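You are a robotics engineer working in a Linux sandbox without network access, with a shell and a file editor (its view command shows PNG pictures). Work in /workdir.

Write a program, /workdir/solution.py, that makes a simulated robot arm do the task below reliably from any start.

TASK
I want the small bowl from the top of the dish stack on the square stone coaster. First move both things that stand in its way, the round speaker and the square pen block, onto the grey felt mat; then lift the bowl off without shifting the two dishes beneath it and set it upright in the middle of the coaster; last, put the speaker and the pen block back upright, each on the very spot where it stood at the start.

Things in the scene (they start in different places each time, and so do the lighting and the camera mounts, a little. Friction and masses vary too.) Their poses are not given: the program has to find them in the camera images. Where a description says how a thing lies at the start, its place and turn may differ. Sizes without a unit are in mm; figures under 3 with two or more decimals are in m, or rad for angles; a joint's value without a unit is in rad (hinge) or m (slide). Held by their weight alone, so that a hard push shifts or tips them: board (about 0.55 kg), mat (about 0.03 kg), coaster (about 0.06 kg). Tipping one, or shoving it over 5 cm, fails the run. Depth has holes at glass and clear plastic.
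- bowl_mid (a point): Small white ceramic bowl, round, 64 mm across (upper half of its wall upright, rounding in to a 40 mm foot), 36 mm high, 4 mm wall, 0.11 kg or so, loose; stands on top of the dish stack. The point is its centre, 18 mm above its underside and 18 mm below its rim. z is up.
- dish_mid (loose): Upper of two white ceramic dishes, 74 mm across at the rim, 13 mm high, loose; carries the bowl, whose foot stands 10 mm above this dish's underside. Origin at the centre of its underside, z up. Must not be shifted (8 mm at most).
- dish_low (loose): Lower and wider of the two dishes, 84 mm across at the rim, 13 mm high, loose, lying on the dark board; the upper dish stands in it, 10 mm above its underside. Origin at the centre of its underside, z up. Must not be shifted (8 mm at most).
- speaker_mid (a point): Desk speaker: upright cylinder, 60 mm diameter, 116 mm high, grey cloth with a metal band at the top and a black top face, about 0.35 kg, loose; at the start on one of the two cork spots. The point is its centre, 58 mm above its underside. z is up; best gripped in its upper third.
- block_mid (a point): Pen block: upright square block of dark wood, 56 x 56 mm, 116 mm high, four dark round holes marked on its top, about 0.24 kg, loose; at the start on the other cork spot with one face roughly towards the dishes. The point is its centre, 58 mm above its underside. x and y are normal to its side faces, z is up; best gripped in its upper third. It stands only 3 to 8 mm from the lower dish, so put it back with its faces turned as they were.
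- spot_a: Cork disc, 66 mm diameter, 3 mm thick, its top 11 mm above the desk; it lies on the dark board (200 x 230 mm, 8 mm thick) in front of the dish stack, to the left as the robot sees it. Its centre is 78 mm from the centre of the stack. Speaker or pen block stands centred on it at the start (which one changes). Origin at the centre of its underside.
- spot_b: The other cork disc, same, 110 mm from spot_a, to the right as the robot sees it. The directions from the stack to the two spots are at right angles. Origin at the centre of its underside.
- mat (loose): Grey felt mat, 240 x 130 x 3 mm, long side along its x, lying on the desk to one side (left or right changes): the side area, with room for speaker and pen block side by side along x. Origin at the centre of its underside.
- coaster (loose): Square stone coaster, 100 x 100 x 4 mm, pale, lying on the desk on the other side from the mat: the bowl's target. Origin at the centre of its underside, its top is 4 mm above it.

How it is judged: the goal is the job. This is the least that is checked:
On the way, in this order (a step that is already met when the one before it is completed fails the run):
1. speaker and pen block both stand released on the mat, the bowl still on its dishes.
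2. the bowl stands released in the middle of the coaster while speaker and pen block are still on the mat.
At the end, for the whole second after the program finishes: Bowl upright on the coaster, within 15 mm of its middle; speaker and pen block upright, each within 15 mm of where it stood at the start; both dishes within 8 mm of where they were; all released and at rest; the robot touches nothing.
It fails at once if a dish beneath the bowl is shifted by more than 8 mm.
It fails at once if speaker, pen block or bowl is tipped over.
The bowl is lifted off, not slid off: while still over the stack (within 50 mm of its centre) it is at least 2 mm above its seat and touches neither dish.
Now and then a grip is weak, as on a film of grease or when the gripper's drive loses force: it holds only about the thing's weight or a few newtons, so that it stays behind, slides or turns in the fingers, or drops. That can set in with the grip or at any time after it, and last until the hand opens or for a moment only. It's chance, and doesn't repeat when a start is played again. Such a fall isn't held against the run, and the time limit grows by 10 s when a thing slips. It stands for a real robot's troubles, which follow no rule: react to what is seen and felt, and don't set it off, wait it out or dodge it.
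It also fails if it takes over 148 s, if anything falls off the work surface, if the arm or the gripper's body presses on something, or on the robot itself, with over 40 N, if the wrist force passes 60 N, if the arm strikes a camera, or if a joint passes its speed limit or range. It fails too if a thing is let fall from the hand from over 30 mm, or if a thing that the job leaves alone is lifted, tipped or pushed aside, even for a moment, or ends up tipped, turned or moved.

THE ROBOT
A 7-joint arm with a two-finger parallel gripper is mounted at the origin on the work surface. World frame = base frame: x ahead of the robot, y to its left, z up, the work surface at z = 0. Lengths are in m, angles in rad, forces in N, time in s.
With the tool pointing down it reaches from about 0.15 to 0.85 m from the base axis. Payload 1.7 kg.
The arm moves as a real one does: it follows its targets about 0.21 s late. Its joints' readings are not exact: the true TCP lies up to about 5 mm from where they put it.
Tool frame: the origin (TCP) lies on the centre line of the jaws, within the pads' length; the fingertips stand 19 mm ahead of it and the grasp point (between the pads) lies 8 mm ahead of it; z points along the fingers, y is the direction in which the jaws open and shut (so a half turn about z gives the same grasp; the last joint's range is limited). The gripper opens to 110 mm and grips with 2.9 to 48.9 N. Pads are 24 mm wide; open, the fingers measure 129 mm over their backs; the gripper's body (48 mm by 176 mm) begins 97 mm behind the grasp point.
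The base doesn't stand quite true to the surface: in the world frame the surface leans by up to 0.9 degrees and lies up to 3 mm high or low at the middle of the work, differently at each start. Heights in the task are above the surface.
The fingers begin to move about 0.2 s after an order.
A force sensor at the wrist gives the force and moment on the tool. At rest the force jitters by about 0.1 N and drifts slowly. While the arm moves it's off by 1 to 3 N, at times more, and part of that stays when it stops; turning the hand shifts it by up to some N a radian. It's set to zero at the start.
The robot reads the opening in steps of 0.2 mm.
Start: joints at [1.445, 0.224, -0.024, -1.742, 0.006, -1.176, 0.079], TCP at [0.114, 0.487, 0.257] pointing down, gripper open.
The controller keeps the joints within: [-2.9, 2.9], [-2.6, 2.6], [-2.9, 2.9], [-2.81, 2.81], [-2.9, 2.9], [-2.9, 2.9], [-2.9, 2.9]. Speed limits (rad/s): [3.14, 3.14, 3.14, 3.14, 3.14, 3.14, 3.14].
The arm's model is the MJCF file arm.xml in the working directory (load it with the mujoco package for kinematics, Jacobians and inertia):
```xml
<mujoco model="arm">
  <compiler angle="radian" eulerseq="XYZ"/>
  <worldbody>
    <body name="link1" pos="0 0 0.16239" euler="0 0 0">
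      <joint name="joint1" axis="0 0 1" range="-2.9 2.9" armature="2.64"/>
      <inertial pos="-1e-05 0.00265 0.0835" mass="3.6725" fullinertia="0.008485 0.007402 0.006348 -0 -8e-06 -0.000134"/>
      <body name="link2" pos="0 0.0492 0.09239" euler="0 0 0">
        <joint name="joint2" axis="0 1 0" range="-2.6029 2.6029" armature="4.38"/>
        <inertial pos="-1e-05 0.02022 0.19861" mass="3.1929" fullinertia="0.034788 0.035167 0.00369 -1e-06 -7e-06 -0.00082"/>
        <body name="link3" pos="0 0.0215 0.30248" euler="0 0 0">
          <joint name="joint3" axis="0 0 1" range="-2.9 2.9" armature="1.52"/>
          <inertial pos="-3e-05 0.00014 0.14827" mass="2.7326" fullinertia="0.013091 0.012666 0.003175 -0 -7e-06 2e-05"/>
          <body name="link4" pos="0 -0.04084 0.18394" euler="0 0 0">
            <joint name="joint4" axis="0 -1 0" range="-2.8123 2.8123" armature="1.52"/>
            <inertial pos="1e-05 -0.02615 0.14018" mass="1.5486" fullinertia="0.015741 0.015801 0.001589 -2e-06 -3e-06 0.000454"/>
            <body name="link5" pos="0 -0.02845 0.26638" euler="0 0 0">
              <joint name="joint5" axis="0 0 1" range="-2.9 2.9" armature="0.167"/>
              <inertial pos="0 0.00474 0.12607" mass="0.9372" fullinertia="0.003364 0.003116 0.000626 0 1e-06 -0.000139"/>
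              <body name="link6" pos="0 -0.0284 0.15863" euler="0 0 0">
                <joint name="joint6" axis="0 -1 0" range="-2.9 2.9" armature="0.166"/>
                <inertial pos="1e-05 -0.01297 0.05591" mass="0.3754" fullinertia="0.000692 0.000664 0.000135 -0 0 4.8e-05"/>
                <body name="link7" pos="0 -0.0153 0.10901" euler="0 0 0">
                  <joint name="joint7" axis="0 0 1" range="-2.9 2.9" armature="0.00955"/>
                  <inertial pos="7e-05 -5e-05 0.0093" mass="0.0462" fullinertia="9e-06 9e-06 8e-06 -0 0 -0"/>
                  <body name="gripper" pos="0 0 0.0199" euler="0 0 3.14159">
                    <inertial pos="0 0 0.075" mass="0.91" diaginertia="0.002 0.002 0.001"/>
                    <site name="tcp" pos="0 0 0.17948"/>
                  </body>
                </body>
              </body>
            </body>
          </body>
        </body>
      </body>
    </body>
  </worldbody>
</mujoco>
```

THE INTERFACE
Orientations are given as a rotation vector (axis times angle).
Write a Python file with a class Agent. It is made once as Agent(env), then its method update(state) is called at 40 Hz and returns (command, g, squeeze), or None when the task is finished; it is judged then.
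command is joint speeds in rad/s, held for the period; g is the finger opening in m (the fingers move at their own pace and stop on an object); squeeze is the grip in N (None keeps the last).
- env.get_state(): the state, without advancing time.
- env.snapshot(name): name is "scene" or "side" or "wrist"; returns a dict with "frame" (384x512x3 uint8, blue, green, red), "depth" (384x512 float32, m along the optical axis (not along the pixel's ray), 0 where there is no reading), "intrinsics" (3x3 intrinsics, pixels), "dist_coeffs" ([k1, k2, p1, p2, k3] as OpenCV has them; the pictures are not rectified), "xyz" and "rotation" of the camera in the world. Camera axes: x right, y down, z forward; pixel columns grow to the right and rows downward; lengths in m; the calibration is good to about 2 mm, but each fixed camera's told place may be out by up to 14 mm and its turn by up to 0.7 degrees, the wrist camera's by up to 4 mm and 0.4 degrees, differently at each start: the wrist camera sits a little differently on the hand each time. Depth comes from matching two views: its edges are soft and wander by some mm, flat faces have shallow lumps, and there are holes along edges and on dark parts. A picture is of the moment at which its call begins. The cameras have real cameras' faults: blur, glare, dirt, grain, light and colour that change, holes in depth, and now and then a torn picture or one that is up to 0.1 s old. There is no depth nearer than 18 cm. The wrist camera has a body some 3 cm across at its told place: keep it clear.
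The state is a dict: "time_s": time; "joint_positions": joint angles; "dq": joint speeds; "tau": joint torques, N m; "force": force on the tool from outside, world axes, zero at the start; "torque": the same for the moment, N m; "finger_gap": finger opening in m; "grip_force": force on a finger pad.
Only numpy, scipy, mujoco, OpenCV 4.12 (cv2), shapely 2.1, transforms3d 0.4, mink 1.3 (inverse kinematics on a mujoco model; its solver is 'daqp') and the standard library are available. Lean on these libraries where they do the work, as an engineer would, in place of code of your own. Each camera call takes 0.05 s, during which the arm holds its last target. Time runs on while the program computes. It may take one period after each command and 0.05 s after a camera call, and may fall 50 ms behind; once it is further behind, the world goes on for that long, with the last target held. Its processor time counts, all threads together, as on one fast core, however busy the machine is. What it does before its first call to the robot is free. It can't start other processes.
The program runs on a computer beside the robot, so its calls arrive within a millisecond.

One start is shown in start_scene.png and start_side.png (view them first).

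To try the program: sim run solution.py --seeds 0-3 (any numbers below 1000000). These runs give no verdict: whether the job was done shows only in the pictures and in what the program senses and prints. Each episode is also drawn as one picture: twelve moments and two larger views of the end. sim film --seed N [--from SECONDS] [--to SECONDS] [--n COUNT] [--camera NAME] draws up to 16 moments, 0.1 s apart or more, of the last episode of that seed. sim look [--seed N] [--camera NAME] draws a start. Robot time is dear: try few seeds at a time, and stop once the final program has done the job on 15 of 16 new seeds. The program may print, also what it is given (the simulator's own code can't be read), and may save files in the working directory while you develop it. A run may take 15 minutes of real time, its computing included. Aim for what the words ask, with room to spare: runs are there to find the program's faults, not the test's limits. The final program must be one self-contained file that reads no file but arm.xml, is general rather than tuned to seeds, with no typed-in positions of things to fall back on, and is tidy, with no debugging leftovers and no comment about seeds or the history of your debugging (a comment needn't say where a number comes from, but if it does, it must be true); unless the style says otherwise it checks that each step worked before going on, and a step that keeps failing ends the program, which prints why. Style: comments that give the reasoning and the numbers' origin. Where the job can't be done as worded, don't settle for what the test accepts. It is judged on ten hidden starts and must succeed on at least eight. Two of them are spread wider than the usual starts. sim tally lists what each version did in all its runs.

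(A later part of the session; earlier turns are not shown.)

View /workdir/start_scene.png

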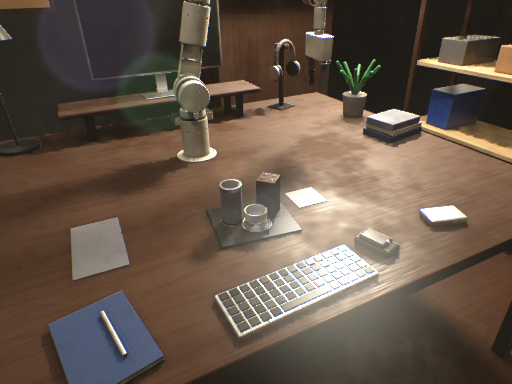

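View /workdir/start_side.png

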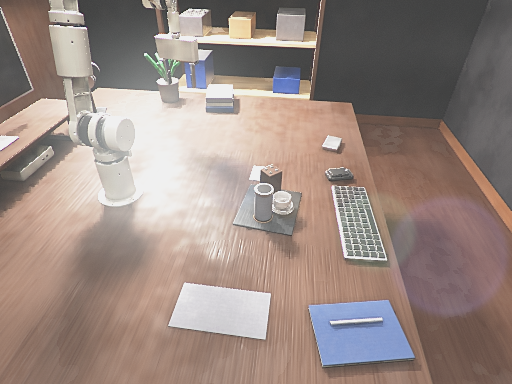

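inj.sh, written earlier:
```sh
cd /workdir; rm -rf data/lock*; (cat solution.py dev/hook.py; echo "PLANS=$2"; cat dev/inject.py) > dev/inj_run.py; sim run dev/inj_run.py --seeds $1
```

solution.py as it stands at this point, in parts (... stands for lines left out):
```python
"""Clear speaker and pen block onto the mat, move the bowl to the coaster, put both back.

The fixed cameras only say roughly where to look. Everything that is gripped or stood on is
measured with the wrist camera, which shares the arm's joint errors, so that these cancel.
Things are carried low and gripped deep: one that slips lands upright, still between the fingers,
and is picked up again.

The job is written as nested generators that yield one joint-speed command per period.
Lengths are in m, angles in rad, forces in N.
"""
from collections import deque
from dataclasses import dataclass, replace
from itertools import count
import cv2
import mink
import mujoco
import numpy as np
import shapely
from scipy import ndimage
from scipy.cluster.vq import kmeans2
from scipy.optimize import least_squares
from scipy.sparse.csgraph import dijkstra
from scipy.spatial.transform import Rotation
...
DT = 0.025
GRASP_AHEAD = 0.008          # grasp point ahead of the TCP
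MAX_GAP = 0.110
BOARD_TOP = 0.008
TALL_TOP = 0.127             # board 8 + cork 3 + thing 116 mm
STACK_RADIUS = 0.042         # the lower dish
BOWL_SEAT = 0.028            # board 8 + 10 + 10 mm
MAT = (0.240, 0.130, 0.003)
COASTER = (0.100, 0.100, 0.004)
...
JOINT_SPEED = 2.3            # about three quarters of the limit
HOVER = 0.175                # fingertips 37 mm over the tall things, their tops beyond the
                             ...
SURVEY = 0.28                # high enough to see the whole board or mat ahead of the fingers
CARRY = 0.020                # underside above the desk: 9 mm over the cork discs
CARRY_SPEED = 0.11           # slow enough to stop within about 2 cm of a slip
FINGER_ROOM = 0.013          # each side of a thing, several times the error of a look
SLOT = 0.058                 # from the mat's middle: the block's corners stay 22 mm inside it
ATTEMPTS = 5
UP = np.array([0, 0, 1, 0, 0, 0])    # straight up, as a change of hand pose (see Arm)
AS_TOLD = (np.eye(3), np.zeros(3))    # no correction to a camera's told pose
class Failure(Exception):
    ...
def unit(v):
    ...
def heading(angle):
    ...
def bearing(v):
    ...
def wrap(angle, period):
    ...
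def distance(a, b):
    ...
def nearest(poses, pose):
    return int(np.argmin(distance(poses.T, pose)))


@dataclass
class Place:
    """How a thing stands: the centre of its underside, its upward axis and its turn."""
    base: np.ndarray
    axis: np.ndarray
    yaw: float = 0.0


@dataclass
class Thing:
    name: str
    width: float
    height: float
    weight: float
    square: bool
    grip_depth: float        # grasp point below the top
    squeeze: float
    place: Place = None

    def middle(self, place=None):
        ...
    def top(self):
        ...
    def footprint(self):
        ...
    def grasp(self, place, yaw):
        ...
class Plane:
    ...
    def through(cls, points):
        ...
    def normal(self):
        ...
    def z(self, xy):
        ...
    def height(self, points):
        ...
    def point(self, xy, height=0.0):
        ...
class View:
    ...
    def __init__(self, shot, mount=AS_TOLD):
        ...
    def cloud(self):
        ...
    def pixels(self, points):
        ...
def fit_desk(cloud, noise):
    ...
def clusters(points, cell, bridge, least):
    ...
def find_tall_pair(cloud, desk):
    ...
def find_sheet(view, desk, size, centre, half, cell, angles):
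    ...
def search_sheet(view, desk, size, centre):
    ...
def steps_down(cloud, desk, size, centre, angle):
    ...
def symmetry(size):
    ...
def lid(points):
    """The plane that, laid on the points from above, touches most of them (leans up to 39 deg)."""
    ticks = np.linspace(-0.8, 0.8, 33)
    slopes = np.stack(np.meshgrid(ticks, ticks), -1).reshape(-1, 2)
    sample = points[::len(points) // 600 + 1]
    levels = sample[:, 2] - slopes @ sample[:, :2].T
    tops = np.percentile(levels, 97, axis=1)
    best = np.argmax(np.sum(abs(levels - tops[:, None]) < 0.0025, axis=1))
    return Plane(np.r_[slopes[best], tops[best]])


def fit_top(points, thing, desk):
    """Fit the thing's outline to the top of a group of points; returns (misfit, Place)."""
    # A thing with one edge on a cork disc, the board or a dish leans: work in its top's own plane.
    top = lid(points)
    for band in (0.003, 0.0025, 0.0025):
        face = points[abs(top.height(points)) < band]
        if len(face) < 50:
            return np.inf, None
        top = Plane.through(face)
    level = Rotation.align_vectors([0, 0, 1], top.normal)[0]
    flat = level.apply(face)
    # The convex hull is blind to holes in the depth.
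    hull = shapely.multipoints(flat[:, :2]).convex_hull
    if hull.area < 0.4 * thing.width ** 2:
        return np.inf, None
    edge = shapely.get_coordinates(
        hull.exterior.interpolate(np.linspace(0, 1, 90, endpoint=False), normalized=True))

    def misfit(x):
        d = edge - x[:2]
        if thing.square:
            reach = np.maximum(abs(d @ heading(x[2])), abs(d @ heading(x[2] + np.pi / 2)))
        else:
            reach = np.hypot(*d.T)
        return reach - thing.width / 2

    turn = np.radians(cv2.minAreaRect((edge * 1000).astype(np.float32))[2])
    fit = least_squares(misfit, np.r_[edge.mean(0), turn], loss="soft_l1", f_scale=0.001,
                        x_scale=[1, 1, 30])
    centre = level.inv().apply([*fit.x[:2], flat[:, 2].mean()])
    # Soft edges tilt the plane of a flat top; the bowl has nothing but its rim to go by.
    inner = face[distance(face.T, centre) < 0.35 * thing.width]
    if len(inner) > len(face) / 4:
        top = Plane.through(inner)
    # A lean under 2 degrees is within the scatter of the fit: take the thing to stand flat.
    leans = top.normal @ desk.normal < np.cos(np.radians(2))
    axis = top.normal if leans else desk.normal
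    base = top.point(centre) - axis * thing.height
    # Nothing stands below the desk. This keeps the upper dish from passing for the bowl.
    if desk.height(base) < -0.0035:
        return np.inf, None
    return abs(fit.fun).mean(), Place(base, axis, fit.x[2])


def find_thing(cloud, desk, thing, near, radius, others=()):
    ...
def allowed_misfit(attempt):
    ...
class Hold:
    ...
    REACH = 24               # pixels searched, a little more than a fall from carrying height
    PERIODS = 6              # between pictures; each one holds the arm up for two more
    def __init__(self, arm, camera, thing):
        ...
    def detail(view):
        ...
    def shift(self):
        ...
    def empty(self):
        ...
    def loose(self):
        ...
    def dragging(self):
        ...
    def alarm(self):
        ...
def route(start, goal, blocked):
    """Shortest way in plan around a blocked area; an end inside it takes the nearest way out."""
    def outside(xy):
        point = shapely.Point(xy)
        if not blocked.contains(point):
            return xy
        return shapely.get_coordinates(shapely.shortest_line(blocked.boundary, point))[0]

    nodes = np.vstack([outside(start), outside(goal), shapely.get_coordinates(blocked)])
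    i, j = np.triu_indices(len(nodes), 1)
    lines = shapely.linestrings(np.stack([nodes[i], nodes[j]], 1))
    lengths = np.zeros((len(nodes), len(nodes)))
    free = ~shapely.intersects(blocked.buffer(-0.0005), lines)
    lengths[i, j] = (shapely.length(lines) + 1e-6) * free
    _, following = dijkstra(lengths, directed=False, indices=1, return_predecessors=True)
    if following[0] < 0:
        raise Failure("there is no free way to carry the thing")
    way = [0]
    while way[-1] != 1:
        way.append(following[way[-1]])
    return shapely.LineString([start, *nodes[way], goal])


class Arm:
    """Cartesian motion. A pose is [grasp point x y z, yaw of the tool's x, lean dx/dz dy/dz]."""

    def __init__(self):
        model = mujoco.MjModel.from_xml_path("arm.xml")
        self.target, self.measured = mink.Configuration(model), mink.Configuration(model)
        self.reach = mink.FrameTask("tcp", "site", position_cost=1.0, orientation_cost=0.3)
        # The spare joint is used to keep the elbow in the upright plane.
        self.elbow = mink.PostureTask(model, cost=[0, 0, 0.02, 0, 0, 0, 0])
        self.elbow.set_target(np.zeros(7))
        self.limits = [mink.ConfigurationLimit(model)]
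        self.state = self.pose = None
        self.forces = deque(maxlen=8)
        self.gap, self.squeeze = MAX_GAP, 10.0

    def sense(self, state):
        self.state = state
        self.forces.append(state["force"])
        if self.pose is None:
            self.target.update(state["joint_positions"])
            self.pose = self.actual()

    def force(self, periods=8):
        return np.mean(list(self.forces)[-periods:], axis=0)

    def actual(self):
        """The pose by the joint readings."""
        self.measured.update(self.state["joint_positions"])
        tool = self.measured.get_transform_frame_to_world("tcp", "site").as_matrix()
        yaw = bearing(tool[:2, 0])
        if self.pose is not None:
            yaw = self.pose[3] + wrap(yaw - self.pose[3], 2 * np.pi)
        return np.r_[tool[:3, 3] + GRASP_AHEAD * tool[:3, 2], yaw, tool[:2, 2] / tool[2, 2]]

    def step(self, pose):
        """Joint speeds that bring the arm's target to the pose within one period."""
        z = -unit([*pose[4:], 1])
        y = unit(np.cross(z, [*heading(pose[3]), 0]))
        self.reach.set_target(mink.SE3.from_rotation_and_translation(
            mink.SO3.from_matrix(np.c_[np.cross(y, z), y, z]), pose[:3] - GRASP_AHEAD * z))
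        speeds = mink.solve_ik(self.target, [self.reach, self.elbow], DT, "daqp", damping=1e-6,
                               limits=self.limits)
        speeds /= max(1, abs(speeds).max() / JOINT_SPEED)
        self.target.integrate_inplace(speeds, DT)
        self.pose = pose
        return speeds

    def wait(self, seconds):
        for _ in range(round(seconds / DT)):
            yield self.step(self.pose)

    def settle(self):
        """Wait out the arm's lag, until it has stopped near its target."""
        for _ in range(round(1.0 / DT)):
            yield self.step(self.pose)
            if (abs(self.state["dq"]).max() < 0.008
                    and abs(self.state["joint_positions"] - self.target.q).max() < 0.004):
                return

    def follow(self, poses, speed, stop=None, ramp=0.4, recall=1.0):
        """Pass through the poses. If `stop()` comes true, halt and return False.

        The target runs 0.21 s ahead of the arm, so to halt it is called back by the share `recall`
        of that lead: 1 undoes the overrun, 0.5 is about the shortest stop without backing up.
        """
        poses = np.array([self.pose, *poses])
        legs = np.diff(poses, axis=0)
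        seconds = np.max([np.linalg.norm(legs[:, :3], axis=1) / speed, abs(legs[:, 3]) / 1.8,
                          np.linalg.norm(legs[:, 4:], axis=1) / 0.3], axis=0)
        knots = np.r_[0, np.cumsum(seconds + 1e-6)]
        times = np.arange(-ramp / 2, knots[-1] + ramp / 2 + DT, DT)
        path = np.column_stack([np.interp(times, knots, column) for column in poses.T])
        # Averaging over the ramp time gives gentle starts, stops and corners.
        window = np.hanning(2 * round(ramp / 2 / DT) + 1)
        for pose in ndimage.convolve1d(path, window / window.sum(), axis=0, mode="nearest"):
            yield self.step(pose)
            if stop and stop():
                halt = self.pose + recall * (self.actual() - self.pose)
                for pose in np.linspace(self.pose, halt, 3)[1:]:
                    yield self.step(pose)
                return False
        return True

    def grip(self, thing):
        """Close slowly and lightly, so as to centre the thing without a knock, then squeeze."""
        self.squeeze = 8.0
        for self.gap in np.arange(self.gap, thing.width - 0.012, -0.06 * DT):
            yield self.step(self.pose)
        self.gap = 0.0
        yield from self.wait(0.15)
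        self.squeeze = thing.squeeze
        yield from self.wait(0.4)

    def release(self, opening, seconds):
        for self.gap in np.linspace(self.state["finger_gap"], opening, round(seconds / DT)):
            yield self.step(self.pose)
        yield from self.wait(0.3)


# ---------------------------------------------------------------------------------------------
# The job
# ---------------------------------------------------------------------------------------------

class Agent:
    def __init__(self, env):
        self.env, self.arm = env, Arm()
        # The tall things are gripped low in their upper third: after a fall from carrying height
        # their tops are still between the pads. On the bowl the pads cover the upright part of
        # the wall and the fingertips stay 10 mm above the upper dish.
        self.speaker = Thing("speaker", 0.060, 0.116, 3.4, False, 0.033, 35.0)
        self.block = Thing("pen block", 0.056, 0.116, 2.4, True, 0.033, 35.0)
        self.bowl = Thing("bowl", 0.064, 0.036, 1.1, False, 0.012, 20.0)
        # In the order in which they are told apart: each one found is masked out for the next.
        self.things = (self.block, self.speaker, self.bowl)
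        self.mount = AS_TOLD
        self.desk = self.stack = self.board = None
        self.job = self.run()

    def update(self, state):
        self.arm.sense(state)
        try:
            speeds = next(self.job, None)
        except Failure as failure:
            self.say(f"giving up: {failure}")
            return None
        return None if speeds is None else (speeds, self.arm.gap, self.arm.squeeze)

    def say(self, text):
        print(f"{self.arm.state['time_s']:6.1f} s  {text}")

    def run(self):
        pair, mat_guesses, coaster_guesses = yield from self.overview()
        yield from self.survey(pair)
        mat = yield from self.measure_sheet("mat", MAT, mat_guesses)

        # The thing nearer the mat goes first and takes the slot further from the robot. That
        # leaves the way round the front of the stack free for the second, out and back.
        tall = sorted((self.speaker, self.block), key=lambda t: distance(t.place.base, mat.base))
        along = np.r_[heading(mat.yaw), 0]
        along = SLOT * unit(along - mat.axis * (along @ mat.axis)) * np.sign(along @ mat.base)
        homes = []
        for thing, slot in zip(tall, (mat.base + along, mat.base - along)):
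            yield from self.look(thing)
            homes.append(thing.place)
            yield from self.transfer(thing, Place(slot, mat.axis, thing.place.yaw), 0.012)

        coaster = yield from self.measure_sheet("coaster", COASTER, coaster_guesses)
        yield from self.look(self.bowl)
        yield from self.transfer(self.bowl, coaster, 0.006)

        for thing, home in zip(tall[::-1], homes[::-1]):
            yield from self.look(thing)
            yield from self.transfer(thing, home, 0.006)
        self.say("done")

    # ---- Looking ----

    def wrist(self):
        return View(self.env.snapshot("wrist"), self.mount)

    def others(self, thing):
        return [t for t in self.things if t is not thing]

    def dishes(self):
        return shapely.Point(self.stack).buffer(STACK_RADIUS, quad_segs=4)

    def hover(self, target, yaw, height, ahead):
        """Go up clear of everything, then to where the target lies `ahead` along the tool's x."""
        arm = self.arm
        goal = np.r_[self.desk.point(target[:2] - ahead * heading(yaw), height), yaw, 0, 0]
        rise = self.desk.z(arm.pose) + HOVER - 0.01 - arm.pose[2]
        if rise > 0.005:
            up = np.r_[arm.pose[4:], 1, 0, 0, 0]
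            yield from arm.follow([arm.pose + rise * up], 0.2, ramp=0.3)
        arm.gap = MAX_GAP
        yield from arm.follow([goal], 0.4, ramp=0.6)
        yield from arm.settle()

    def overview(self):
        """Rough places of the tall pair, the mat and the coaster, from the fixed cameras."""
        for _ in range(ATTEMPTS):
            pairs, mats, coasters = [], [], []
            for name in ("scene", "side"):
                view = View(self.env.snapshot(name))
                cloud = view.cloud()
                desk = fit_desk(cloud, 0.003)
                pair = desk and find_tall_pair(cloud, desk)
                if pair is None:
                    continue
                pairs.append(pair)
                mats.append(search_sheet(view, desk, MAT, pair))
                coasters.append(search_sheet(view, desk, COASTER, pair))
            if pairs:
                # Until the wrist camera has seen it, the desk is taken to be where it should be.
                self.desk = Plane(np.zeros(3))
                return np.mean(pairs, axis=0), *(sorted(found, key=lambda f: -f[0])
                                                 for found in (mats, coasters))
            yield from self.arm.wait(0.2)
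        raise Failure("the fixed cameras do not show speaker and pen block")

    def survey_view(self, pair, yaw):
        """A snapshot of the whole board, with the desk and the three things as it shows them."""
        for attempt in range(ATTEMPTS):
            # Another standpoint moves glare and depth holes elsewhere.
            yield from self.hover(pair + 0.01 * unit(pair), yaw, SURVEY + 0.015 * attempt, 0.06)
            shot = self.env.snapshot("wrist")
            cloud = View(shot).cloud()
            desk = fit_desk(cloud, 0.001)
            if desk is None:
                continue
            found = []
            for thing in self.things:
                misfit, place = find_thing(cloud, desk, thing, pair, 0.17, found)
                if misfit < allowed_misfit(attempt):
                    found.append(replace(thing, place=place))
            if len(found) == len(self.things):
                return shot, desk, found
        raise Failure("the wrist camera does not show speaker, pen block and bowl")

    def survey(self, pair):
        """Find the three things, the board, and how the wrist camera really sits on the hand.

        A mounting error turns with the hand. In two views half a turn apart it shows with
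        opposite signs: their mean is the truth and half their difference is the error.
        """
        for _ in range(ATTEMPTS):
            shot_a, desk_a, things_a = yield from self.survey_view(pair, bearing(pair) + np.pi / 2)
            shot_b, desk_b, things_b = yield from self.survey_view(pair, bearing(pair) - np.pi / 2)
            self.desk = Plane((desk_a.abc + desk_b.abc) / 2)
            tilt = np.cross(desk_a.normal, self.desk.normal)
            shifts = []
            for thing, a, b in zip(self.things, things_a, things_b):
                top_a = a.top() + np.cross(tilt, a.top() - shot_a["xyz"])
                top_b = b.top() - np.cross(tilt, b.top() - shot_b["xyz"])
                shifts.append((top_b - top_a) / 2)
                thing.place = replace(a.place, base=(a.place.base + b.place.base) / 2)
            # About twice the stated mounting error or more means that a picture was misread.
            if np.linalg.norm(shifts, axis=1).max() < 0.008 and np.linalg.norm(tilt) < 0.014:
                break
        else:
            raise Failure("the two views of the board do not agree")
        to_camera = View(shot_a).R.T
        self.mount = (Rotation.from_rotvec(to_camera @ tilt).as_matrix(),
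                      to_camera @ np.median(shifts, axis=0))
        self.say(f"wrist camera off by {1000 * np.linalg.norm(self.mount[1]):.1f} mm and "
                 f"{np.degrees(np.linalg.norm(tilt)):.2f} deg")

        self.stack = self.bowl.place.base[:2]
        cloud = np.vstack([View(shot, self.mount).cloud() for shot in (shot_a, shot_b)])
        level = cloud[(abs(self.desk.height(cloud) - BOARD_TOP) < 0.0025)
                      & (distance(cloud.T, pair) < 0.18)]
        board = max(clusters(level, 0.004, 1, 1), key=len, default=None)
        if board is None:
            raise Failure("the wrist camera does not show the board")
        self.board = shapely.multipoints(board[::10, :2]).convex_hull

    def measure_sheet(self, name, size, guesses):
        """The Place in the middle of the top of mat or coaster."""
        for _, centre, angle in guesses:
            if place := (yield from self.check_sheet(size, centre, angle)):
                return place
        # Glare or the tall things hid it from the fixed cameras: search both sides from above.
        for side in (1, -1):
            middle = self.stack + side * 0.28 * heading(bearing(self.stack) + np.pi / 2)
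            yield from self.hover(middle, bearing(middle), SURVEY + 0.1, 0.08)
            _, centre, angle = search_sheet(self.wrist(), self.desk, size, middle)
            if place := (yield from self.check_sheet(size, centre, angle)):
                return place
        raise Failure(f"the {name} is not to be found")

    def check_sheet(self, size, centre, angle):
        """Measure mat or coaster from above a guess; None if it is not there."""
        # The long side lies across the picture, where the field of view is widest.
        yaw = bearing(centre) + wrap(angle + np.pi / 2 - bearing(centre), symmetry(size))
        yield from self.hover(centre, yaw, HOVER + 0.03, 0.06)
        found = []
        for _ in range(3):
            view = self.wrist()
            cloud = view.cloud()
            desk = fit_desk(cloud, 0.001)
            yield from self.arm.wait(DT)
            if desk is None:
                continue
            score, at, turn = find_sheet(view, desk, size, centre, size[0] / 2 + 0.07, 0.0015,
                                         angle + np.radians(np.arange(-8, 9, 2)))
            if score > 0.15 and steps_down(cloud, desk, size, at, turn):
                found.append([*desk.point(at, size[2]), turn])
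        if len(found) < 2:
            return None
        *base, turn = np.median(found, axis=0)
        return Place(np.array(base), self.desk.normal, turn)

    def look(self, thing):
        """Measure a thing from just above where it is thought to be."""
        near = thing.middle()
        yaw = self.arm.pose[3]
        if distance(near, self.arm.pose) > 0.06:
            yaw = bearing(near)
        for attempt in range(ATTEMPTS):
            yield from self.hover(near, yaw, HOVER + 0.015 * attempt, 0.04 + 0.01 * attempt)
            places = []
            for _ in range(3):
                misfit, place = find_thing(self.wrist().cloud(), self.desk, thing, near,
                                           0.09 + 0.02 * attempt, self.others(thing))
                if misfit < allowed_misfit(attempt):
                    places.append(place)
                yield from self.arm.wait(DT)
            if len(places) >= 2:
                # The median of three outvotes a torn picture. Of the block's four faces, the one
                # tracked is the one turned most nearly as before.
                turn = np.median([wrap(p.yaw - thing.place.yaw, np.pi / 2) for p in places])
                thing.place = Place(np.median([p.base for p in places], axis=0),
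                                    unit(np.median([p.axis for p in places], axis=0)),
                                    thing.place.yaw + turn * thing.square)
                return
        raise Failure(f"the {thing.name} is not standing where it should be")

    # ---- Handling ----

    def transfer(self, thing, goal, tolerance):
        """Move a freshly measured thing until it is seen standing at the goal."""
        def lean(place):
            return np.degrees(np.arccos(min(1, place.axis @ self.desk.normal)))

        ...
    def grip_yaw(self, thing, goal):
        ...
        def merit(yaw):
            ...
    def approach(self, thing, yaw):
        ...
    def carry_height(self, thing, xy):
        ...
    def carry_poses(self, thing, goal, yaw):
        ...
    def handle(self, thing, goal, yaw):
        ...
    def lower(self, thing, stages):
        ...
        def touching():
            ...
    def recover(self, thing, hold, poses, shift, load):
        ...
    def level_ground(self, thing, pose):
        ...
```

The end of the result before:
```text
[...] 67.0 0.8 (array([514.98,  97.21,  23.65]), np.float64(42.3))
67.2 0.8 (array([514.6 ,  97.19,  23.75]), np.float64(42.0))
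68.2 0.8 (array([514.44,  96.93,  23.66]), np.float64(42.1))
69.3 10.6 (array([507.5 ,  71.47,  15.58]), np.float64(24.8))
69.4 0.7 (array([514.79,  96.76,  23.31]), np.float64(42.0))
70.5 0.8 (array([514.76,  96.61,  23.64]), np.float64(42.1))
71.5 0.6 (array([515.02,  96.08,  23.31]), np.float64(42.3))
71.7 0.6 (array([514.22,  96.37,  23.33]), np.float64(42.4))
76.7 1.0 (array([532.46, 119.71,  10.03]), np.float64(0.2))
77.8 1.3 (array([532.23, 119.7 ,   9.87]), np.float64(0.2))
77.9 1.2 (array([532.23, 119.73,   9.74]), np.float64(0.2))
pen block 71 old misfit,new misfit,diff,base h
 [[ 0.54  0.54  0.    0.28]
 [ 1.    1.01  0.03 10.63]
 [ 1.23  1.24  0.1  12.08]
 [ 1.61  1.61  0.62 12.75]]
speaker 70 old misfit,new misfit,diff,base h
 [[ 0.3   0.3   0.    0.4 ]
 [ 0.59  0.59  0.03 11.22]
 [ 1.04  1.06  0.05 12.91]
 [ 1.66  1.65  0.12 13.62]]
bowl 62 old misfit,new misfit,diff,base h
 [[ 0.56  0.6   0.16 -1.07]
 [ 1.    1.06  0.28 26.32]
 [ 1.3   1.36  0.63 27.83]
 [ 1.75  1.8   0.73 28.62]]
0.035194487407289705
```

```bash
cd /workdir; sed -i 's/np.linspace(-0.8, 0.8, 33)/np.linspace(-1, 1, 41)/; s/leans up to 39 deg/leans up to 45 deg/; s/desk.height(base) < -0.0035/desk.height(base) < -0.0045/' solution.py; mv data/r_* data/old; bash dev/inj.sh 17 "[{2:('free',2.15,99)}]";  bash dev/inj.sh 18 "[{2:('free',2.5,99)}]"
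```

```text
seed 17: ran (107.26 s, 0.46 s of it while the program computed)
  peaks (forces smoothed over 0.04 s; joint_speed as a share of its limit): {'wrist_N': 3.4, 'joint_speed': 0.61}
  printed:
    PLAN {2: ('free', 2.15, 99)}
       6.2 s  wrist camera off by 3.2 mm and 0.13 deg
      24.1 s  speaker stands 0.3 mm and 0.0 deg from its goal, leaning 0.0 deg (goal 0.0)
      41.3 s  pen block stands 0.5 mm and 0.1 deg from its goal, leaning 0.0 deg (goal 0.0)
      52.8 s  the hold on the bowl is not sound: moved inf px, load 0.3 N, grip 20 N
      56.2 s  bowl stands 360.2 mm and 0.0 deg from its goal, leaning 0.0 deg (goal 0.0)
      72.1 s  bowl stands 0.5 mm and 0.0 deg from its goal, leaning 0.0 deg (goal 0.0)
      74.0 s  DEV dish 11.6 mm from first bowl centre (misfit 1.1)
      90.6 s  pen block stands 0.3 mm and 0.4 deg from its goal, leaning 0.0 deg (goal 0.0)
     105.7 s  speaker stands 0.8 mm and 0.0 deg from its goal, leaning 0.0 deg (goal 0.0)
     105.7 s  done
    data/r_1799219802195.pkl
seed 17 drawn, picture: /workdir/pics/film_51_17.png
1 run
seed 18: ran (109.95 s, 0.42 s of it while the program computed)
  peaks (forces smoothed over 0.04 s; joint_speed as a share of its limit): {'wrist_N': 6.58, 'joint_speed': 0.62}
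  printed:
    PLAN {2: ('free', 2.5, 99)}
       5.7 s  wrist camera off by 2.1 mm and 0.09 deg
      24.6 s  pen block stands 0.7 mm and 0.1 deg from its goal, leaning 0.0 deg (goal 0.0)
      42.1 s  speaker stands 0.4 mm and 0.0 deg from its goal, leaning 0.0 deg (goal 0.0)
      52.3 s  the hold on the bowl is not sound: moved 4 px, load 0.3 N, grip 20 N
      57.1 s  bowl stands 294.6 mm and 0.0 deg from its goal, leaning 0.0 deg (goal 0.0)
      72.0 s  bowl stands 0.6 mm and 0.0 deg from its goal, leaning 0.0 deg (goal 0.0)
      73.7 s  DEV dish 3.4 mm from first bowl centre (misfit 0.5)
      91.2 s  speaker stands 0.4 mm and 0.0 deg from its goal, leaning 3.2 deg (goal 3.1)
     108.5 s  pen block stands 0.3 mm and 1.0 deg from its goal, leaning 0.0 deg (goal 0.0)
     108.5 s  done
    data/r_1799220105093.pkl
seed 18 drawn, picture: /workdir/pics/film_52_18.png
1 run
```

```bash
cd /workdir; python - <<'E'
s=open('solution.py').read()
def rep(a,b):
    global s
    assert s.count(a)==1,(s.count(a),a)
    s=s.replace(a,b)
rep("""        yield from self.transfer(self.bowl, coaster, 0.006)
""","""        yield from self.transfer(self.bowl, coaster, 0.006)
        dishes_kept = yield from self.check_dishes()
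""")
rep("""        self.say("done")
""","""        self.say("done" if dishes_kept else "finished, but the dishes may have been shifted")
""")
rep("""    # ---- Handling ----
""","""    def check_dishes(self):
        \"\"\"Whether the upper dish is still centred where the bowl first stood, to within 8 mm.

        The bowl may start a few mm off its dish's centre, so this is a warning and no proof. A
        shift cannot be undone either: the tall things are put back in any case.
        \"\"\"
        # Both dishes as one thing on the board, with the upper one's rim for a top.
        dishes = Thing("dish stack", 0.074, 0.023, False,
                       place=Place(self.desk.point(self.stack, BOARD_TOP), self.desk.normal))
        try:
            yield from self.look(dishes)
        except Failure as failure:
            self.say(failure)
            return False
        offset = distance(dishes.top(), self.stack)
        self.say(f"upper dish {1000 * offset:.1f} mm from where the bowl's centre was")
        return offset < 0.008

    # ---- Handling ----
""")
rep("""    weight: float
    square: bool
    grip_depth: float        # grasp point below the top
    squeeze: float
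""","""    square: bool
    weight: float = 0.0
    grip_depth: float = 0.0  # grasp point below the top
    squeeze: float = 0.0
""")
rep('0.116, 3.4, False, 0.033, 35.0)','0.116, False, weight=3.4, grip_depth=0.033,\n                             squeeze=35.0)')
rep('0.116, 2.4, True, 0.033, 35.0)','0.116, True, weight=2.4, grip_depth=0.033,\n                           squeeze=35.0)')
rep('0.036, 1.1, False, 0.012, 20.0)','0.036, False, weight=1.1, grip_depth=0.012, squeeze=20.0)')
rep("one that slips lands upright, still between the fingers,\nand is picked up again.","one that slips should land on its foot, still between the\nfingers, and is picked up again.")
open('solution.py','w').write(s)
E
awk 'length>100{print FILENAME": "FNR}' solution.py; sed -n '1,/^class Agent/p' solution.py; sim run solution.py --seeds 100-103
```

```text
"""Clear speaker and pen block onto the mat, move the bowl to the coaster, put both back.

The fixed cameras only say roughly where to look. Everything that is gripped or stood on is
measured with the wrist camera, which shares the arm's joint errors, so that these cancel.
Things are carried low and gripped deep: one that slips should land on its foot, still between the
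fingers, and is picked up again.

The job is written as nested generators that yield one joint-speed command per period.
Lengths are in m, angles in rad, forces in N.
"""
from collections import deque
from dataclasses import dataclass, replace
from itertools import count

import cv2
import mink
import mujoco
import numpy as np
import shapely
from scipy import ndimage
from scipy.cluster.vq import kmeans2
from scipy.optimize import least_squares
from scipy.sparse.csgraph import dijkstra
from scipy.spatial.transform import Rotation

# ---- From the task's description of robot and scene ----
DT = 0.025
GRASP_AHEAD = 0.008          # grasp point ahead of the TCP
MAX_GAP = 0.110
BOARD_TOP = 0.008
TALL_TOP = 0.127             # board 8 + cork 3 + thing 116 mm
STACK_RADIUS = 0.042         # the lower dish
BOWL_SEAT = 0.028            # board 8 + 10 + 10 mm
MAT = (0.240, 0.130, 0.003)
COASTER = (0.100, 0.100, 0.004)

# ---- Choices ----
JOINT_SPEED = 2.3            # about three quarters of the limit
HOVER = 0.175                # fingertips 37 mm over the tall things, their tops beyond the
                             # wrist camera's 18 cm blind range
SURVEY = 0.28                # high enough to see the whole board or mat ahead of the fingers
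CARRY = 0.020                # underside above the desk: 9 mm over the cork discs
CARRY_SPEED = 0.11           # slow enough to stop within about 2 cm of a slip
FINGER_ROOM = 0.013          # each side of a thing, several times the error of a look
SLOT = 0.058                 # from the mat's middle: the block's corners stay 22 mm inside it
ATTEMPTS = 5

UP = np.array([0, 0, 1, 0, 0, 0])    # straight up, as a change of hand pose (see Arm)
AS_TOLD = (np.eye(3), np.zeros(3))    # no correction to a camera's told pose


class Failure(Exception):
    """A step that cannot be made to work; ends the program."""


def unit(v):
    return np.asarray(v, float) / np.linalg.norm(v)


def heading(angle):
    return np.array([np.cos(angle), np.sin(angle)])


def bearing(v):
    return np.arctan2(v[1], v[0])


def wrap(angle, period):
    return (angle + period / 2) % period - period / 2


def distance(a, b):
    """Distance in plan."""
    return np.hypot(a[0] - b[0], a[1] - b[1])


def nearest(poses, pose):
    return int(np.argmin(distance(poses.T, pose)))


@dataclass
class Place:
    """How a thing stands: the centre of its underside, its upward axis and its turn."""
    base: np.ndarray
    axis: np.ndarray
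    yaw: float = 0.0


@dataclass
class Thing:
    name: str
    width: float
    height: float
    square: bool
    weight: float = 0.0
    grip_depth: float = 0.0  # grasp point below the top
    squeeze: float = 0.0
    place: Place = None

    def middle(self, place=None):
        place = place or self.place
        return place.base + place.axis * self.height / 2

    def top(self):
        return self.place.base + self.place.axis * self.height

    def footprint(self):
        centre, half = self.middle()[:2], self.width / 2
        if not self.square:
            return shapely.Point(centre).buffer(half, quad_segs=4)
        corners = self.place.yaw + np.pi / 4 + np.arange(4) * np.pi / 2
        return shapely.Polygon(centre + np.sqrt(2) * half * heading(corners).T)

    def grasp(self, place, yaw):
        """Hand pose that holds the thing at a place, the fingers along the thing's axis."""
        point = place.base + place.axis * (self.height - self.grip_depth)
        return np.r_[point, yaw, place.axis[:2] / place.axis[2]]


# ---------------------------------------------------------------------------------------------
# Seeing
# ---------------------------------------------------------------------------------------------

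@dataclass
class Plane:
    """z = a x + b y + c."""
    abc: np.ndarray

    @classmethod
    def through(cls, points):
        rows = np.c_[points[:, :2], np.ones(len(points))]
        return cls(np.linalg.lstsq(rows, points[:, 2], rcond=None)[0])

    @property
    def normal(self):
        return unit([-self.abc[0], -self.abc[1], 1])

    def z(self, xy):
        return xy[..., :2] @ self.abc[:2] + self.abc[2]

    def height(self, points):
        return points[..., 2] - self.z(points)

    def point(self, xy, height=0.0):
        return np.r_[xy[:2], self.z(xy) + height]


class View:
    """One snapshot. `mount` is a correction (turn, shift) of the told pose, in camera axes."""

    def __init__(self, shot, mount=AS_TOLD):
        self.frame, self.depth = shot["frame"], shot["depth"]
        self.K, self.dist = np.asarray(shot["intrinsics"]), np.asarray(shot["dist_coeffs"])
        told = Rotation.from_rotvec(shot["rotation"]).as_matrix()
        self.R, self.xyz = told @ mount[0], shot["xyz"] + told @ mount[1]

    def cloud(self):
        v, u = np.nonzero(self.depth > 0)
        if len(u) == 0:
            return np.empty((0, 3))
        rays = cv2.undistortPoints(np.c_[u, v].astype(np.float32)[:, None], self.K, self.dist)
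        return (np.c_[rays[:, 0], np.ones(len(u))] * self.depth[v, u, None]) @ self.R.T + self.xyz

    def pixels(self, points):
        local = ((points - self.xyz) @ self.R).reshape(-1, 3)
        uv = cv2.projectPoints(local, np.zeros(3), np.zeros(3), self.K, self.dist)[0]
        return uv.reshape(*points.shape[:-1], 2).astype(np.float32)


def fit_desk(cloud, noise):
    """The desk is most of what is seen within reach: fit it in an ever thinner band."""
    points = cloud[::7]
    reach = np.hypot(points[:, 0], points[:, 1])
    points = points[(reach > 0.15) & (reach < 0.85) & (points[:, 0] > 0.05)
                    & (abs(points[:, 2]) < 0.05)]
    if len(points) < 500:
        return None
    desk = Plane(np.array([0, 0, np.median(points[:, 2])]))
    for band in np.geomspace(0.02, noise, 10):
        # Lopsided, because board and mat lie on the desk and would draw the fit upwards.
        height = desk.height(points)
        desk = Plane.through(points[(height < band) & (height > -2 * band)])
    return desk


def clusters(points, cell, bridge, least):
    """Split points into groups that hang together in plan, dropping stray ones."""
    if len(points) < least:
        return []
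    index = tuple(((points[:, :2] - points[:, :2].min(0)) / cell).astype(int).T)
    count = np.zeros([i.max() + 1 for i in index], int)
    np.add.at(count, index, 1)
    filled = count >= 2
    labels, n = ndimage.label(ndimage.binary_dilation(filled, iterations=bridge), np.ones((3, 3)))
    label = (labels * filled)[index]
    return [points[label == i] for i in range(1, n + 1) if np.sum(label == i) >= least]


def find_tall_pair(cloud, desk):
    """Rough midpoint of speaker and block in a fixed camera's view, or None."""
    height, reach = desk.height(cloud), np.hypot(cloud[:, 0], cloud[:, 1])
    points = cloud[(height > 0.085) & (height < 0.3) & (reach > 0.18) & (reach < 0.85)
                   & (cloud[:, 0] > 0.1)]
    groups = [g for g in clusters(points, 0.01, 5, 100)
              if abs(np.percentile(desk.height(g), 95) - TALL_TOP) < 0.015]
    if not groups:
        return None
    return np.percentile(max(groups, key=len)[:, :2], [3, 97], axis=0).mean(0)


def find_sheet(view, desk, size, centre, half, cell, angles):
    """Best (score, centre, angle) of a flat rectangle of known size, within `half` of `centre`.

    Exposure and glare change too much for fixed colours. Instead the picture is laid flat on the
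    desk and each pose is scored by the contrast across the eight half-sides. Their geometric mean
    is high only if the outline is there all round.
    """
    n = int(half / cell)
    ticks = np.arange(-n, n + 1) * cell
    xy = np.stack(np.meshgrid(ticks, ticks), -1) + centre
    points = np.dstack([xy, desk.z(xy) + size[2]])
    uv = view.pixels(points)
    colour = np.log(cv2.remap(view.frame, uv, None, cv2.INTER_LINEAR,
                              borderMode=cv2.BORDER_REPLICATE).astype(np.float32) + 20)
    depth = cv2.remap(view.depth, uv, None, cv2.INTER_NEAREST)
    rise = (view.xyz[2] - points[..., 2]) * (1 - depth / ((points - view.xyz) @ view.R[:, 2]))
    unseen = np.any((uv < 0) | (uv > view.depth.shape[::-1]), axis=2)
    too_far = np.linalg.norm(xy, axis=2) > 0.8
    margin = np.linalg.norm(xy - centre, axis=2) > half - cell
    off_desk = unseen | too_far | margin | ((depth > 0) & (abs(rise) > 0.008))
    # Blue against red tells grey from wood even where the two are equally bright.
    layers = np.dstack([colour.mean(2), 3 * (colour[..., 0] - colour[..., 2]), off_desk])
    layers = layers.astype(np.float32)
    a, b = (round(side / 2 / cell) for side in size[:2])
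    best = (0.0, centre, 0.0)
    for angle in angles:
        turned = cv2.warpAffine(layers, cv2.getRotationMatrix2D((n, n), np.degrees(angle), 1),
                                layers.shape[:2], borderMode=cv2.BORDER_REPLICATE)
        total = 0
        for axis, across, along in ((1, a, b), (0, b, a)):
            strip = cv2.blur(turned[..., :2], (3, along) if axis else (along, 3))
            step = np.roll(strip, 2, axis) - np.roll(strip, -2, axis)
            contrast = np.log(np.hypot(step[..., 0], step[..., 1]) + 0.02)
            for side in (-across, across):
                for part in (-(along // 2), along // 2):
                    total = total + np.roll(contrast, (side, part), (axis, 1 - axis))
        # Keyboard, notebook and the like have outlines too, but are not level with the desk.
        score = np.exp(total / 8) * (cv2.blur(turned[..., 2], (2 * a, 2 * b)) < 0.25)
        row, column = np.unravel_index(score.argmax(), score.shape)
        if score[row, column] > best[0]:
            offset = (column - n) * heading(angle) + (row - n) * heading(angle + np.pi / 2)
            best = (score[row, column], centre + offset * cell, angle)
    return best


def search_sheet(view, desk, size, centre):
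    """Coarse search for mat or coaster, at any turn, over all the desk around `centre`."""
    return find_sheet(view, desk, size, centre, 0.62, 0.005,
                      np.arange(0, symmetry(size), np.radians(6)))


def steps_down(cloud, desk, size, centre, angle):
    """Whether the depth bears out a sheet: its thickness just inside each side, but not outside.

    This rejects an outline that only partly fits. Patches that have no depth count for nothing.
    """
    for side in range(4):
        outward, reach = heading(angle + side * np.pi / 2), size[side % 2] / 2
        inside, outside = (
            desk.height(cloud[distance(cloud.T, centre + outward * (reach + beyond)) < 0.007])
            - size[2] for beyond in (-0.013, 0.013))
        if len(inside) > 20 and abs(np.median(inside)) > 0.002:
            return False
        if len(outside) > 20 and np.mean(abs(outside) < 0.001) > 0.6:
            return False
    return True


def symmetry(size):
    return np.pi / 2 if size[0] == size[1] else np.pi


def lid(points):
    """The plane that, laid on the points from above, touches most of them (leans up to 45 deg)."""
    ticks = np.linspace(-1, 1, 41)
    slopes = np.stack(np.meshgrid(ticks, ticks), -1).reshape(-1, 2)
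    sample = points[::len(points) // 600 + 1]
    levels = sample[:, 2] - slopes @ sample[:, :2].T
    tops = np.percentile(levels, 97, axis=1)
    best = np.argmax(np.sum(abs(levels - tops[:, None]) < 0.0025, axis=1))
    return Plane(np.r_[slopes[best], tops[best]])


def fit_top(points, thing, desk):
    """Fit the thing's outline to the top of a group of points; returns (misfit, Place)."""
    # A thing with one edge on a cork disc, the board or a dish leans: work in its top's own plane.
    top = lid(points)
    for band in (0.003, 0.0025, 0.0025):
        face = points[abs(top.height(points)) < band]
        if len(face) < 50:
            return np.inf, None
        top = Plane.through(face)
    level = Rotation.align_vectors([0, 0, 1], top.normal)[0]
    flat = level.apply(face)
    # The convex hull is blind to holes in the depth.
    hull = shapely.multipoints(flat[:, :2]).convex_hull
    if hull.area < 0.4 * thing.width ** 2:
        return np.inf, None
    edge = shapely.get_coordinates(
        hull.exterior.interpolate(np.linspace(0, 1, 90, endpoint=False), normalized=True))

    def misfit(x):
        d = edge - x[:2]
        if thing.square:
            reach = np.maximum(abs(d @ heading(x[2])), abs(d @ heading(x[2] + np.pi / 2)))
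        else:
            reach = np.hypot(*d.T)
        return reach - thing.width / 2

    turn = np.radians(cv2.minAreaRect((edge * 1000).astype(np.float32))[2])
    fit = least_squares(misfit, np.r_[edge.mean(0), turn], loss="soft_l1", f_scale=0.001,
                        x_scale=[1, 1, 30])
    centre = level.inv().apply([*fit.x[:2], flat[:, 2].mean()])
    # Soft edges tilt the plane of a flat top; the bowl has nothing but its rim to go by.
    inner = face[distance(face.T, centre) < 0.35 * thing.width]
    if len(inner) > len(face) / 4:
        top = Plane.through(inner)
    # A lean under 2 degrees is within the scatter of the fit: take the thing to stand flat.
    leans = top.normal @ desk.normal < np.cos(np.radians(2))
    axis = top.normal if leans else desk.normal
    base = top.point(centre) - axis * thing.height
    # Nothing stands below the desk. This keeps the upper dish from passing for the bowl.
    if desk.height(base) < -0.0045:
        return np.inf, None
    return abs(fit.fun).mean(), Place(base, axis, fit.x[2])


def find_thing(cloud, desk, thing, near, radius, others=()):
    """(misfit, Place) of the best match to a standing thing near a point."""
    points = cloud[distance(cloud.T, near) < radius]
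    # It stands somewhere between the desk and the dishes' rim; the fingers hover higher still.
    heights = desk.height(points)
    points = points[(heights > thing.height - 0.010) & (heights < min(thing.height + 0.05, 0.15))]
    for other in others:
        points = points[~shapely.contains_xy(other.footprint().buffer(0.006), *points[:, :2].T)]
    groups = []
    for group in clusters(points, 0.003, 1, 150):
        groups.append(group)
        if np.ptp(group[:, :2], axis=0).max() > 0.09:
            # Wider than any one thing, so it may be two that stand close together.
            half = kmeans2(group[:, :2], 2, minit="++", seed=0)[1]
            groups += [group[half == 0], group[half == 1]]
    fits = [fit_top(group, thing, desk) for group in groups]
    return min(fits, key=lambda fit: fit[0], default=(np.inf, None))


def allowed_misfit(attempt):
    """A clean outline fits to about 1 mm; one that keeps showing holes must do with less."""
    return 0.0018 + 0.0004 * attempt


class Hold:
    """Watches a grip through the finger gap, the pad force, the wrist moment and the camera.

    The wrist force is no help on the move, its error being as large as the things' weights. The
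    held thing's top is too near for depth, but it should stay put in the picture, and 1 mm of
    slip moves it by about one pixel.
    """
    REACH = 24               # pixels searched, a little more than a fall from carrying height
    PERIODS = 6              # between pictures; each one holds the arm up for two more

    def __init__(self, arm, camera, thing):
        self.arm, self.camera, self.thing = arm, camera, thing
        self.gap = arm.state["finger_gap"]
        self.moment = None
        self.periods = 0
        view = camera()
        rim = heading(np.linspace(0, 2 * np.pi, 24)).T * thing.width / 2
        outline = view.pixels(thing.top() + np.c_[rim, np.zeros(len(rim))]).astype(np.int32)
        mask = cv2.fillConvexPoly(np.zeros(view.depth.shape, np.uint8), outline, 1)
        x, y, w, h = cv2.boundingRect(mask)
        # The gripper's body, which never moves in the picture, may cover the lowest part.
        h = h * 4 // 5
        self.mask = mask[y:y + h, x:x + w].astype(np.float32)
        self.template = self.detail(view)[y:y + h, x:x + w]
        self.window = np.s_[y:y + h + 2 * self.REACH, x:x + w + 2 * self.REACH]

    @staticmethod
    def detail(view):
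        """Band-passed brightness, in which grain, shadows and exposure matter little."""
        grey = np.log(view.frame.mean(2, dtype=np.float32) + 20)
        return cv2.GaussianBlur(grey, (0, 0), 1.2) - cv2.GaussianBlur(grey, (0, 0), 4)

    def shift(self):
        """Pixels by which the top has moved since the grip; infinite if it is not recognised."""
        window = np.pad(self.detail(self.camera()), self.REACH)[self.window]
        match = cv2.matchTemplate(window, self.template, cv2.TM_CCORR_NORMED, mask=self.mask)
        _, quality, _, (u, v) = cv2.minMaxLoc(np.nan_to_num(match, posinf=0, neginf=0))
        # A firm grip matches at about 0.8 or better.
        return np.hypot(u - self.REACH, v - self.REACH) if quality > 0.5 else np.inf

    def empty(self):
        return self.arm.state["finger_gap"] < self.gap - 0.015

    def loose(self):
        state = self.arm.state
        return (abs(state["finger_gap"] - self.gap) > 0.002
                or state["grip_force"] < 0.5 * self.thing.squeeze)

    def dragging(self):
        """A free carry stays within about 0.1 N m; 1 N at a tall thing's foot adds about 0.25."""
        return (self.moment is not None
                and np.linalg.norm((self.arm.state["torque"] - self.moment)[:2]) > 0.25)

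    def alarm(self):
        """To be asked once a period."""
        self.periods += 1
        return (self.loose() or self.dragging()
                or (self.periods % self.PERIODS == 0 and self.shift() > 2.5))


# ---------------------------------------------------------------------------------------------
# Moving
# ---------------------------------------------------------------------------------------------

def route(start, goal, blocked):
    """Shortest way in plan around a blocked area; an end inside it takes the nearest way out."""
    def outside(xy):
        point = shapely.Point(xy)
        if not blocked.contains(point):
            return xy
        return shapely.get_coordinates(shapely.shortest_line(blocked.boundary, point))[0]

    nodes = np.vstack([outside(start), outside(goal), shapely.get_coordinates(blocked)])
    i, j = np.triu_indices(len(nodes), 1)
    lines = shapely.linestrings(np.stack([nodes[i], nodes[j]], 1))
    lengths = np.zeros((len(nodes), len(nodes)))
    free = ~shapely.intersects(blocked.buffer(-0.0005), lines)
    lengths[i, j] = (shapely.length(lines) + 1e-6) * free
    _, following = dijkstra(lengths, directed=False, indices=1, return_predecessors=True)
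    if following[0] < 0:
        raise Failure("there is no free way to carry the thing")
    way = [0]
    while way[-1] != 1:
        way.append(following[way[-1]])
    return shapely.LineString([start, *nodes[way], goal])


class Arm:
    """Cartesian motion. A pose is [grasp point x y z, yaw of the tool's x, lean dx/dz dy/dz]."""

    def __init__(self):
        model = mujoco.MjModel.from_xml_path("arm.xml")
        self.target, self.measured = mink.Configuration(model), mink.Configuration(model)
        self.reach = mink.FrameTask("tcp", "site", position_cost=1.0, orientation_cost=0.3)
        # The spare joint is used to keep the elbow in the upright plane.
        self.elbow = mink.PostureTask(model, cost=[0, 0, 0.02, 0, 0, 0, 0])
        self.elbow.set_target(np.zeros(7))
        self.limits = [mink.ConfigurationLimit(model)]
        self.state = self.pose = None
        self.forces = deque(maxlen=8)
        self.gap, self.squeeze = MAX_GAP, 10.0

    def sense(self, state):
        self.state = state
        self.forces.append(state["force"])
        if self.pose is None:
            self.target.update(state["joint_positions"])
            self.pose = self.actual()

    def force(self, periods=8):
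        return np.mean(list(self.forces)[-periods:], axis=0)

    def actual(self):
        """The pose by the joint readings."""
        self.measured.update(self.state["joint_positions"])
        tool = self.measured.get_transform_frame_to_world("tcp", "site").as_matrix()
        yaw = bearing(tool[:2, 0])
        if self.pose is not None:
            yaw = self.pose[3] + wrap(yaw - self.pose[3], 2 * np.pi)
        return np.r_[tool[:3, 3] + GRASP_AHEAD * tool[:3, 2], yaw, tool[:2, 2] / tool[2, 2]]

    def step(self, pose):
        """Joint speeds that bring the arm's target to the pose within one period."""
        z = -unit([*pose[4:], 1])
        y = unit(np.cross(z, [*heading(pose[3]), 0]))
        self.reach.set_target(mink.SE3.from_rotation_and_translation(
            mink.SO3.from_matrix(np.c_[np.cross(y, z), y, z]), pose[:3] - GRASP_AHEAD * z))
        speeds = mink.solve_ik(self.target, [self.reach, self.elbow], DT, "daqp", damping=1e-6,
                               limits=self.limits)
        speeds /= max(1, abs(speeds).max() / JOINT_SPEED)
        self.target.integrate_inplace(speeds, DT)
        self.pose = pose
        return speeds

    def wait(self, seconds):
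        for _ in range(round(seconds / DT)):
            yield self.step(self.pose)

    def settle(self):
        """Wait out the arm's lag, until it has stopped near its target."""
        for _ in range(round(1.0 / DT)):
            yield self.step(self.pose)
            if (abs(self.state["dq"]).max() < 0.008
                    and abs(self.state["joint_positions"] - self.target.q).max() < 0.004):
                return

    def follow(self, poses, speed, stop=None, ramp=0.4, recall=1.0):
        """Pass through the poses. If `stop()` comes true, halt and return False.

        The target runs 0.21 s ahead of the arm, so to halt it is called back by the share `recall`
        of that lead: 1 undoes the overrun, 0.5 is about the shortest stop without backing up.
        """
        poses = np.array([self.pose, *poses])
        legs = np.diff(poses, axis=0)
        seconds = np.max([np.linalg.norm(legs[:, :3], axis=1) / speed, abs(legs[:, 3]) / 1.8,
                          np.linalg.norm(legs[:, 4:], axis=1) / 0.3], axis=0)
        knots = np.r_[0, np.cumsum(seconds + 1e-6)]
        times = np.arange(-ramp / 2, knots[-1] + ramp / 2 + DT, DT)
        path = np.column_stack([np.interp(times, knots, column) for column in poses.T])
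        # Averaging over the ramp time gives gentle starts, stops and corners.
        window = np.hanning(2 * round(ramp / 2 / DT) + 1)
        for pose in ndimage.convolve1d(path, window / window.sum(), axis=0, mode="nearest"):
            yield self.step(pose)
            if stop and stop():
                halt = self.pose + recall * (self.actual() - self.pose)
                for pose in np.linspace(self.pose, halt, 3)[1:]:
                    yield self.step(pose)
                return False
        return True

    def grip(self, thing):
        """Close slowly and lightly, so as to centre the thing without a knock, then squeeze."""
        self.squeeze = 8.0
        for self.gap in np.arange(self.gap, thing.width - 0.012, -0.06 * DT):
            yield self.step(self.pose)
        self.gap = 0.0
        yield from self.wait(0.15)
        self.squeeze = thing.squeeze
        yield from self.wait(0.4)

    def release(self, opening, seconds):
        for self.gap in np.linspace(self.state["finger_gap"], opening, round(seconds / DT)):
            yield self.step(self.pose)
        yield from self.wait(0.3)


# ---------------------------------------------------------------------------------------------
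# The job
# ---------------------------------------------------------------------------------------------

class Agent:
seed 100: ran (102.62 s, 0.23 s of it while the program computed)
  peaks (forces smoothed over 0.04 s; joint_speed as a share of its limit): {'wrist_N': 4.84, 'joint_speed': 0.61}
  printed:
       6.2 s  wrist camera off by 2.7 mm and 0.10 deg
      25.9 s  pen block stands 0.3 mm and 0.3 deg from its goal, leaning 0.0 deg (goal 0.0)
      44.6 s  speaker stands 0.7 mm and 0.0 deg from its goal, leaning 0.0 deg (goal 0.0)
      64.5 s  bowl stands 0.7 mm and 0.0 deg from its goal, leaning 0.0 deg (goal 0.0)
      66.5 s  upper dish 1.2 mm from where the bowl's centre was
      84.9 s  speaker stands 0.5 mm and 0.0 deg from its goal, leaning 0.0 deg (goal 0.0)
     101.3 s  pen block stands 0.9 mm and 0.2 deg from its goal, leaning 0.0 deg (goal 0.0)
     101.3 s  done
seed 101: ran (99.15 s, 0.2 s of it while the program computed)
  peaks (forces smoothed over 0.04 s; joint_speed as a share of its limit): {'wrist_N': 4.84, 'joint_speed': 0.61}
  printed:
       6.2 s  wrist camera off by 1.6 mm and 0.07 deg
      23.3 s  speaker stands 0.7 mm and 0.0 deg from its goal, leaning 0.0 deg (goal 0.0)
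      40.6 s  pen block stands 0.7 mm and 0.1 deg from its goal, leaning 0.0 deg (goal 0.0)
      63.2 s  bowl stands 0.6 mm and 0.0 deg from its goal, leaning 0.0 deg (goal 0.0)
      65.4 s  upper dish 2.1 mm from where the bowl's centre was
      82.5 s  pen block stands 0.6 mm and 0.2 deg from its goal, leaning 0.0 deg (goal 0.0)
      97.8 s  speaker stands 0.6 mm and 0.0 deg from its goal, leaning 5.1 deg (goal 5.0)
      97.8 s  done
seed 102: ran (95.56 s, 0.18 s of it while the program computed)
  peaks (forces smoothed over 0.04 s; joint_speed as a share of its limit): {'wrist_N': 6.5, 'joint_speed': 0.62}
  printed:
       5.9 s  wrist camera off by 3.0 mm and 0.14 deg
      22.7 s  speaker stands 0.3 mm and 0.0 deg from its goal, leaning 0.0 deg (goal 0.0)
      39.9 s  pen block stands 1.3 mm and 0.1 deg from its goal, leaning 0.0 deg (goal 0.0)
      60.2 s  bowl stands 1.2 mm and 0.0 deg from its goal, leaning 0.0 deg (goal 0.0)
      62.2 s  upper dish 3.2 mm from where the bowl's centre was
      79.0 s  pen block stands 0.4 mm and 0.1 deg from its goal, leaning 0.0 deg (goal 0.0)
      94.3 s  speaker stands 0.5 mm and 0.0 deg from its goal, leaning 0.0 deg (goal 0.0)
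      94.3 s  done
seed 103: ran (95.33 s, 0.28 s of it while the program computed)
  peaks (forces smoothed over 0.04 s; joint_speed as a share of its limit): {'wrist_N': 7.25, 'joint_speed': 0.62}
  printed:
       5.7 s  wrist camera off by 1.3 mm and 0.06 deg
      24.0 s  speaker stands 0.6 mm and 0.0 deg from its goal, leaning 0.0 deg (goal 0.0)
      40.9 s  pen block stands 1.0 mm and 0.1 deg from its goal, leaning 0.0 deg (goal 0.0)
      59.8 s  bowl stands 0.5 mm and 0.0 deg from its goal, leaning 0.0 deg (goal 0.0)
      61.7 s  upper dish 3.0 mm from where the bowl's centre was
      78.4 s  pen block stands 0.1 mm and 0.2 deg from its goal, leaning 0.0 deg (goal 0.0)
      94.0 s  speaker stands 0.3 mm and 0.0 deg from its goal, leaning 0.0 deg (goal 0.0)
      94.0 s  done
seed 100 drawn, picture: /workdir/pics/film_56_100.png
seed 101 drawn, picture: /workdir/pics/film_56_101.png
seed 102 drawn, picture: /workdir/pics/film_56_102.png
seed 103 drawn, picture: /workdir/pics/film_56_103.png
4 run
```

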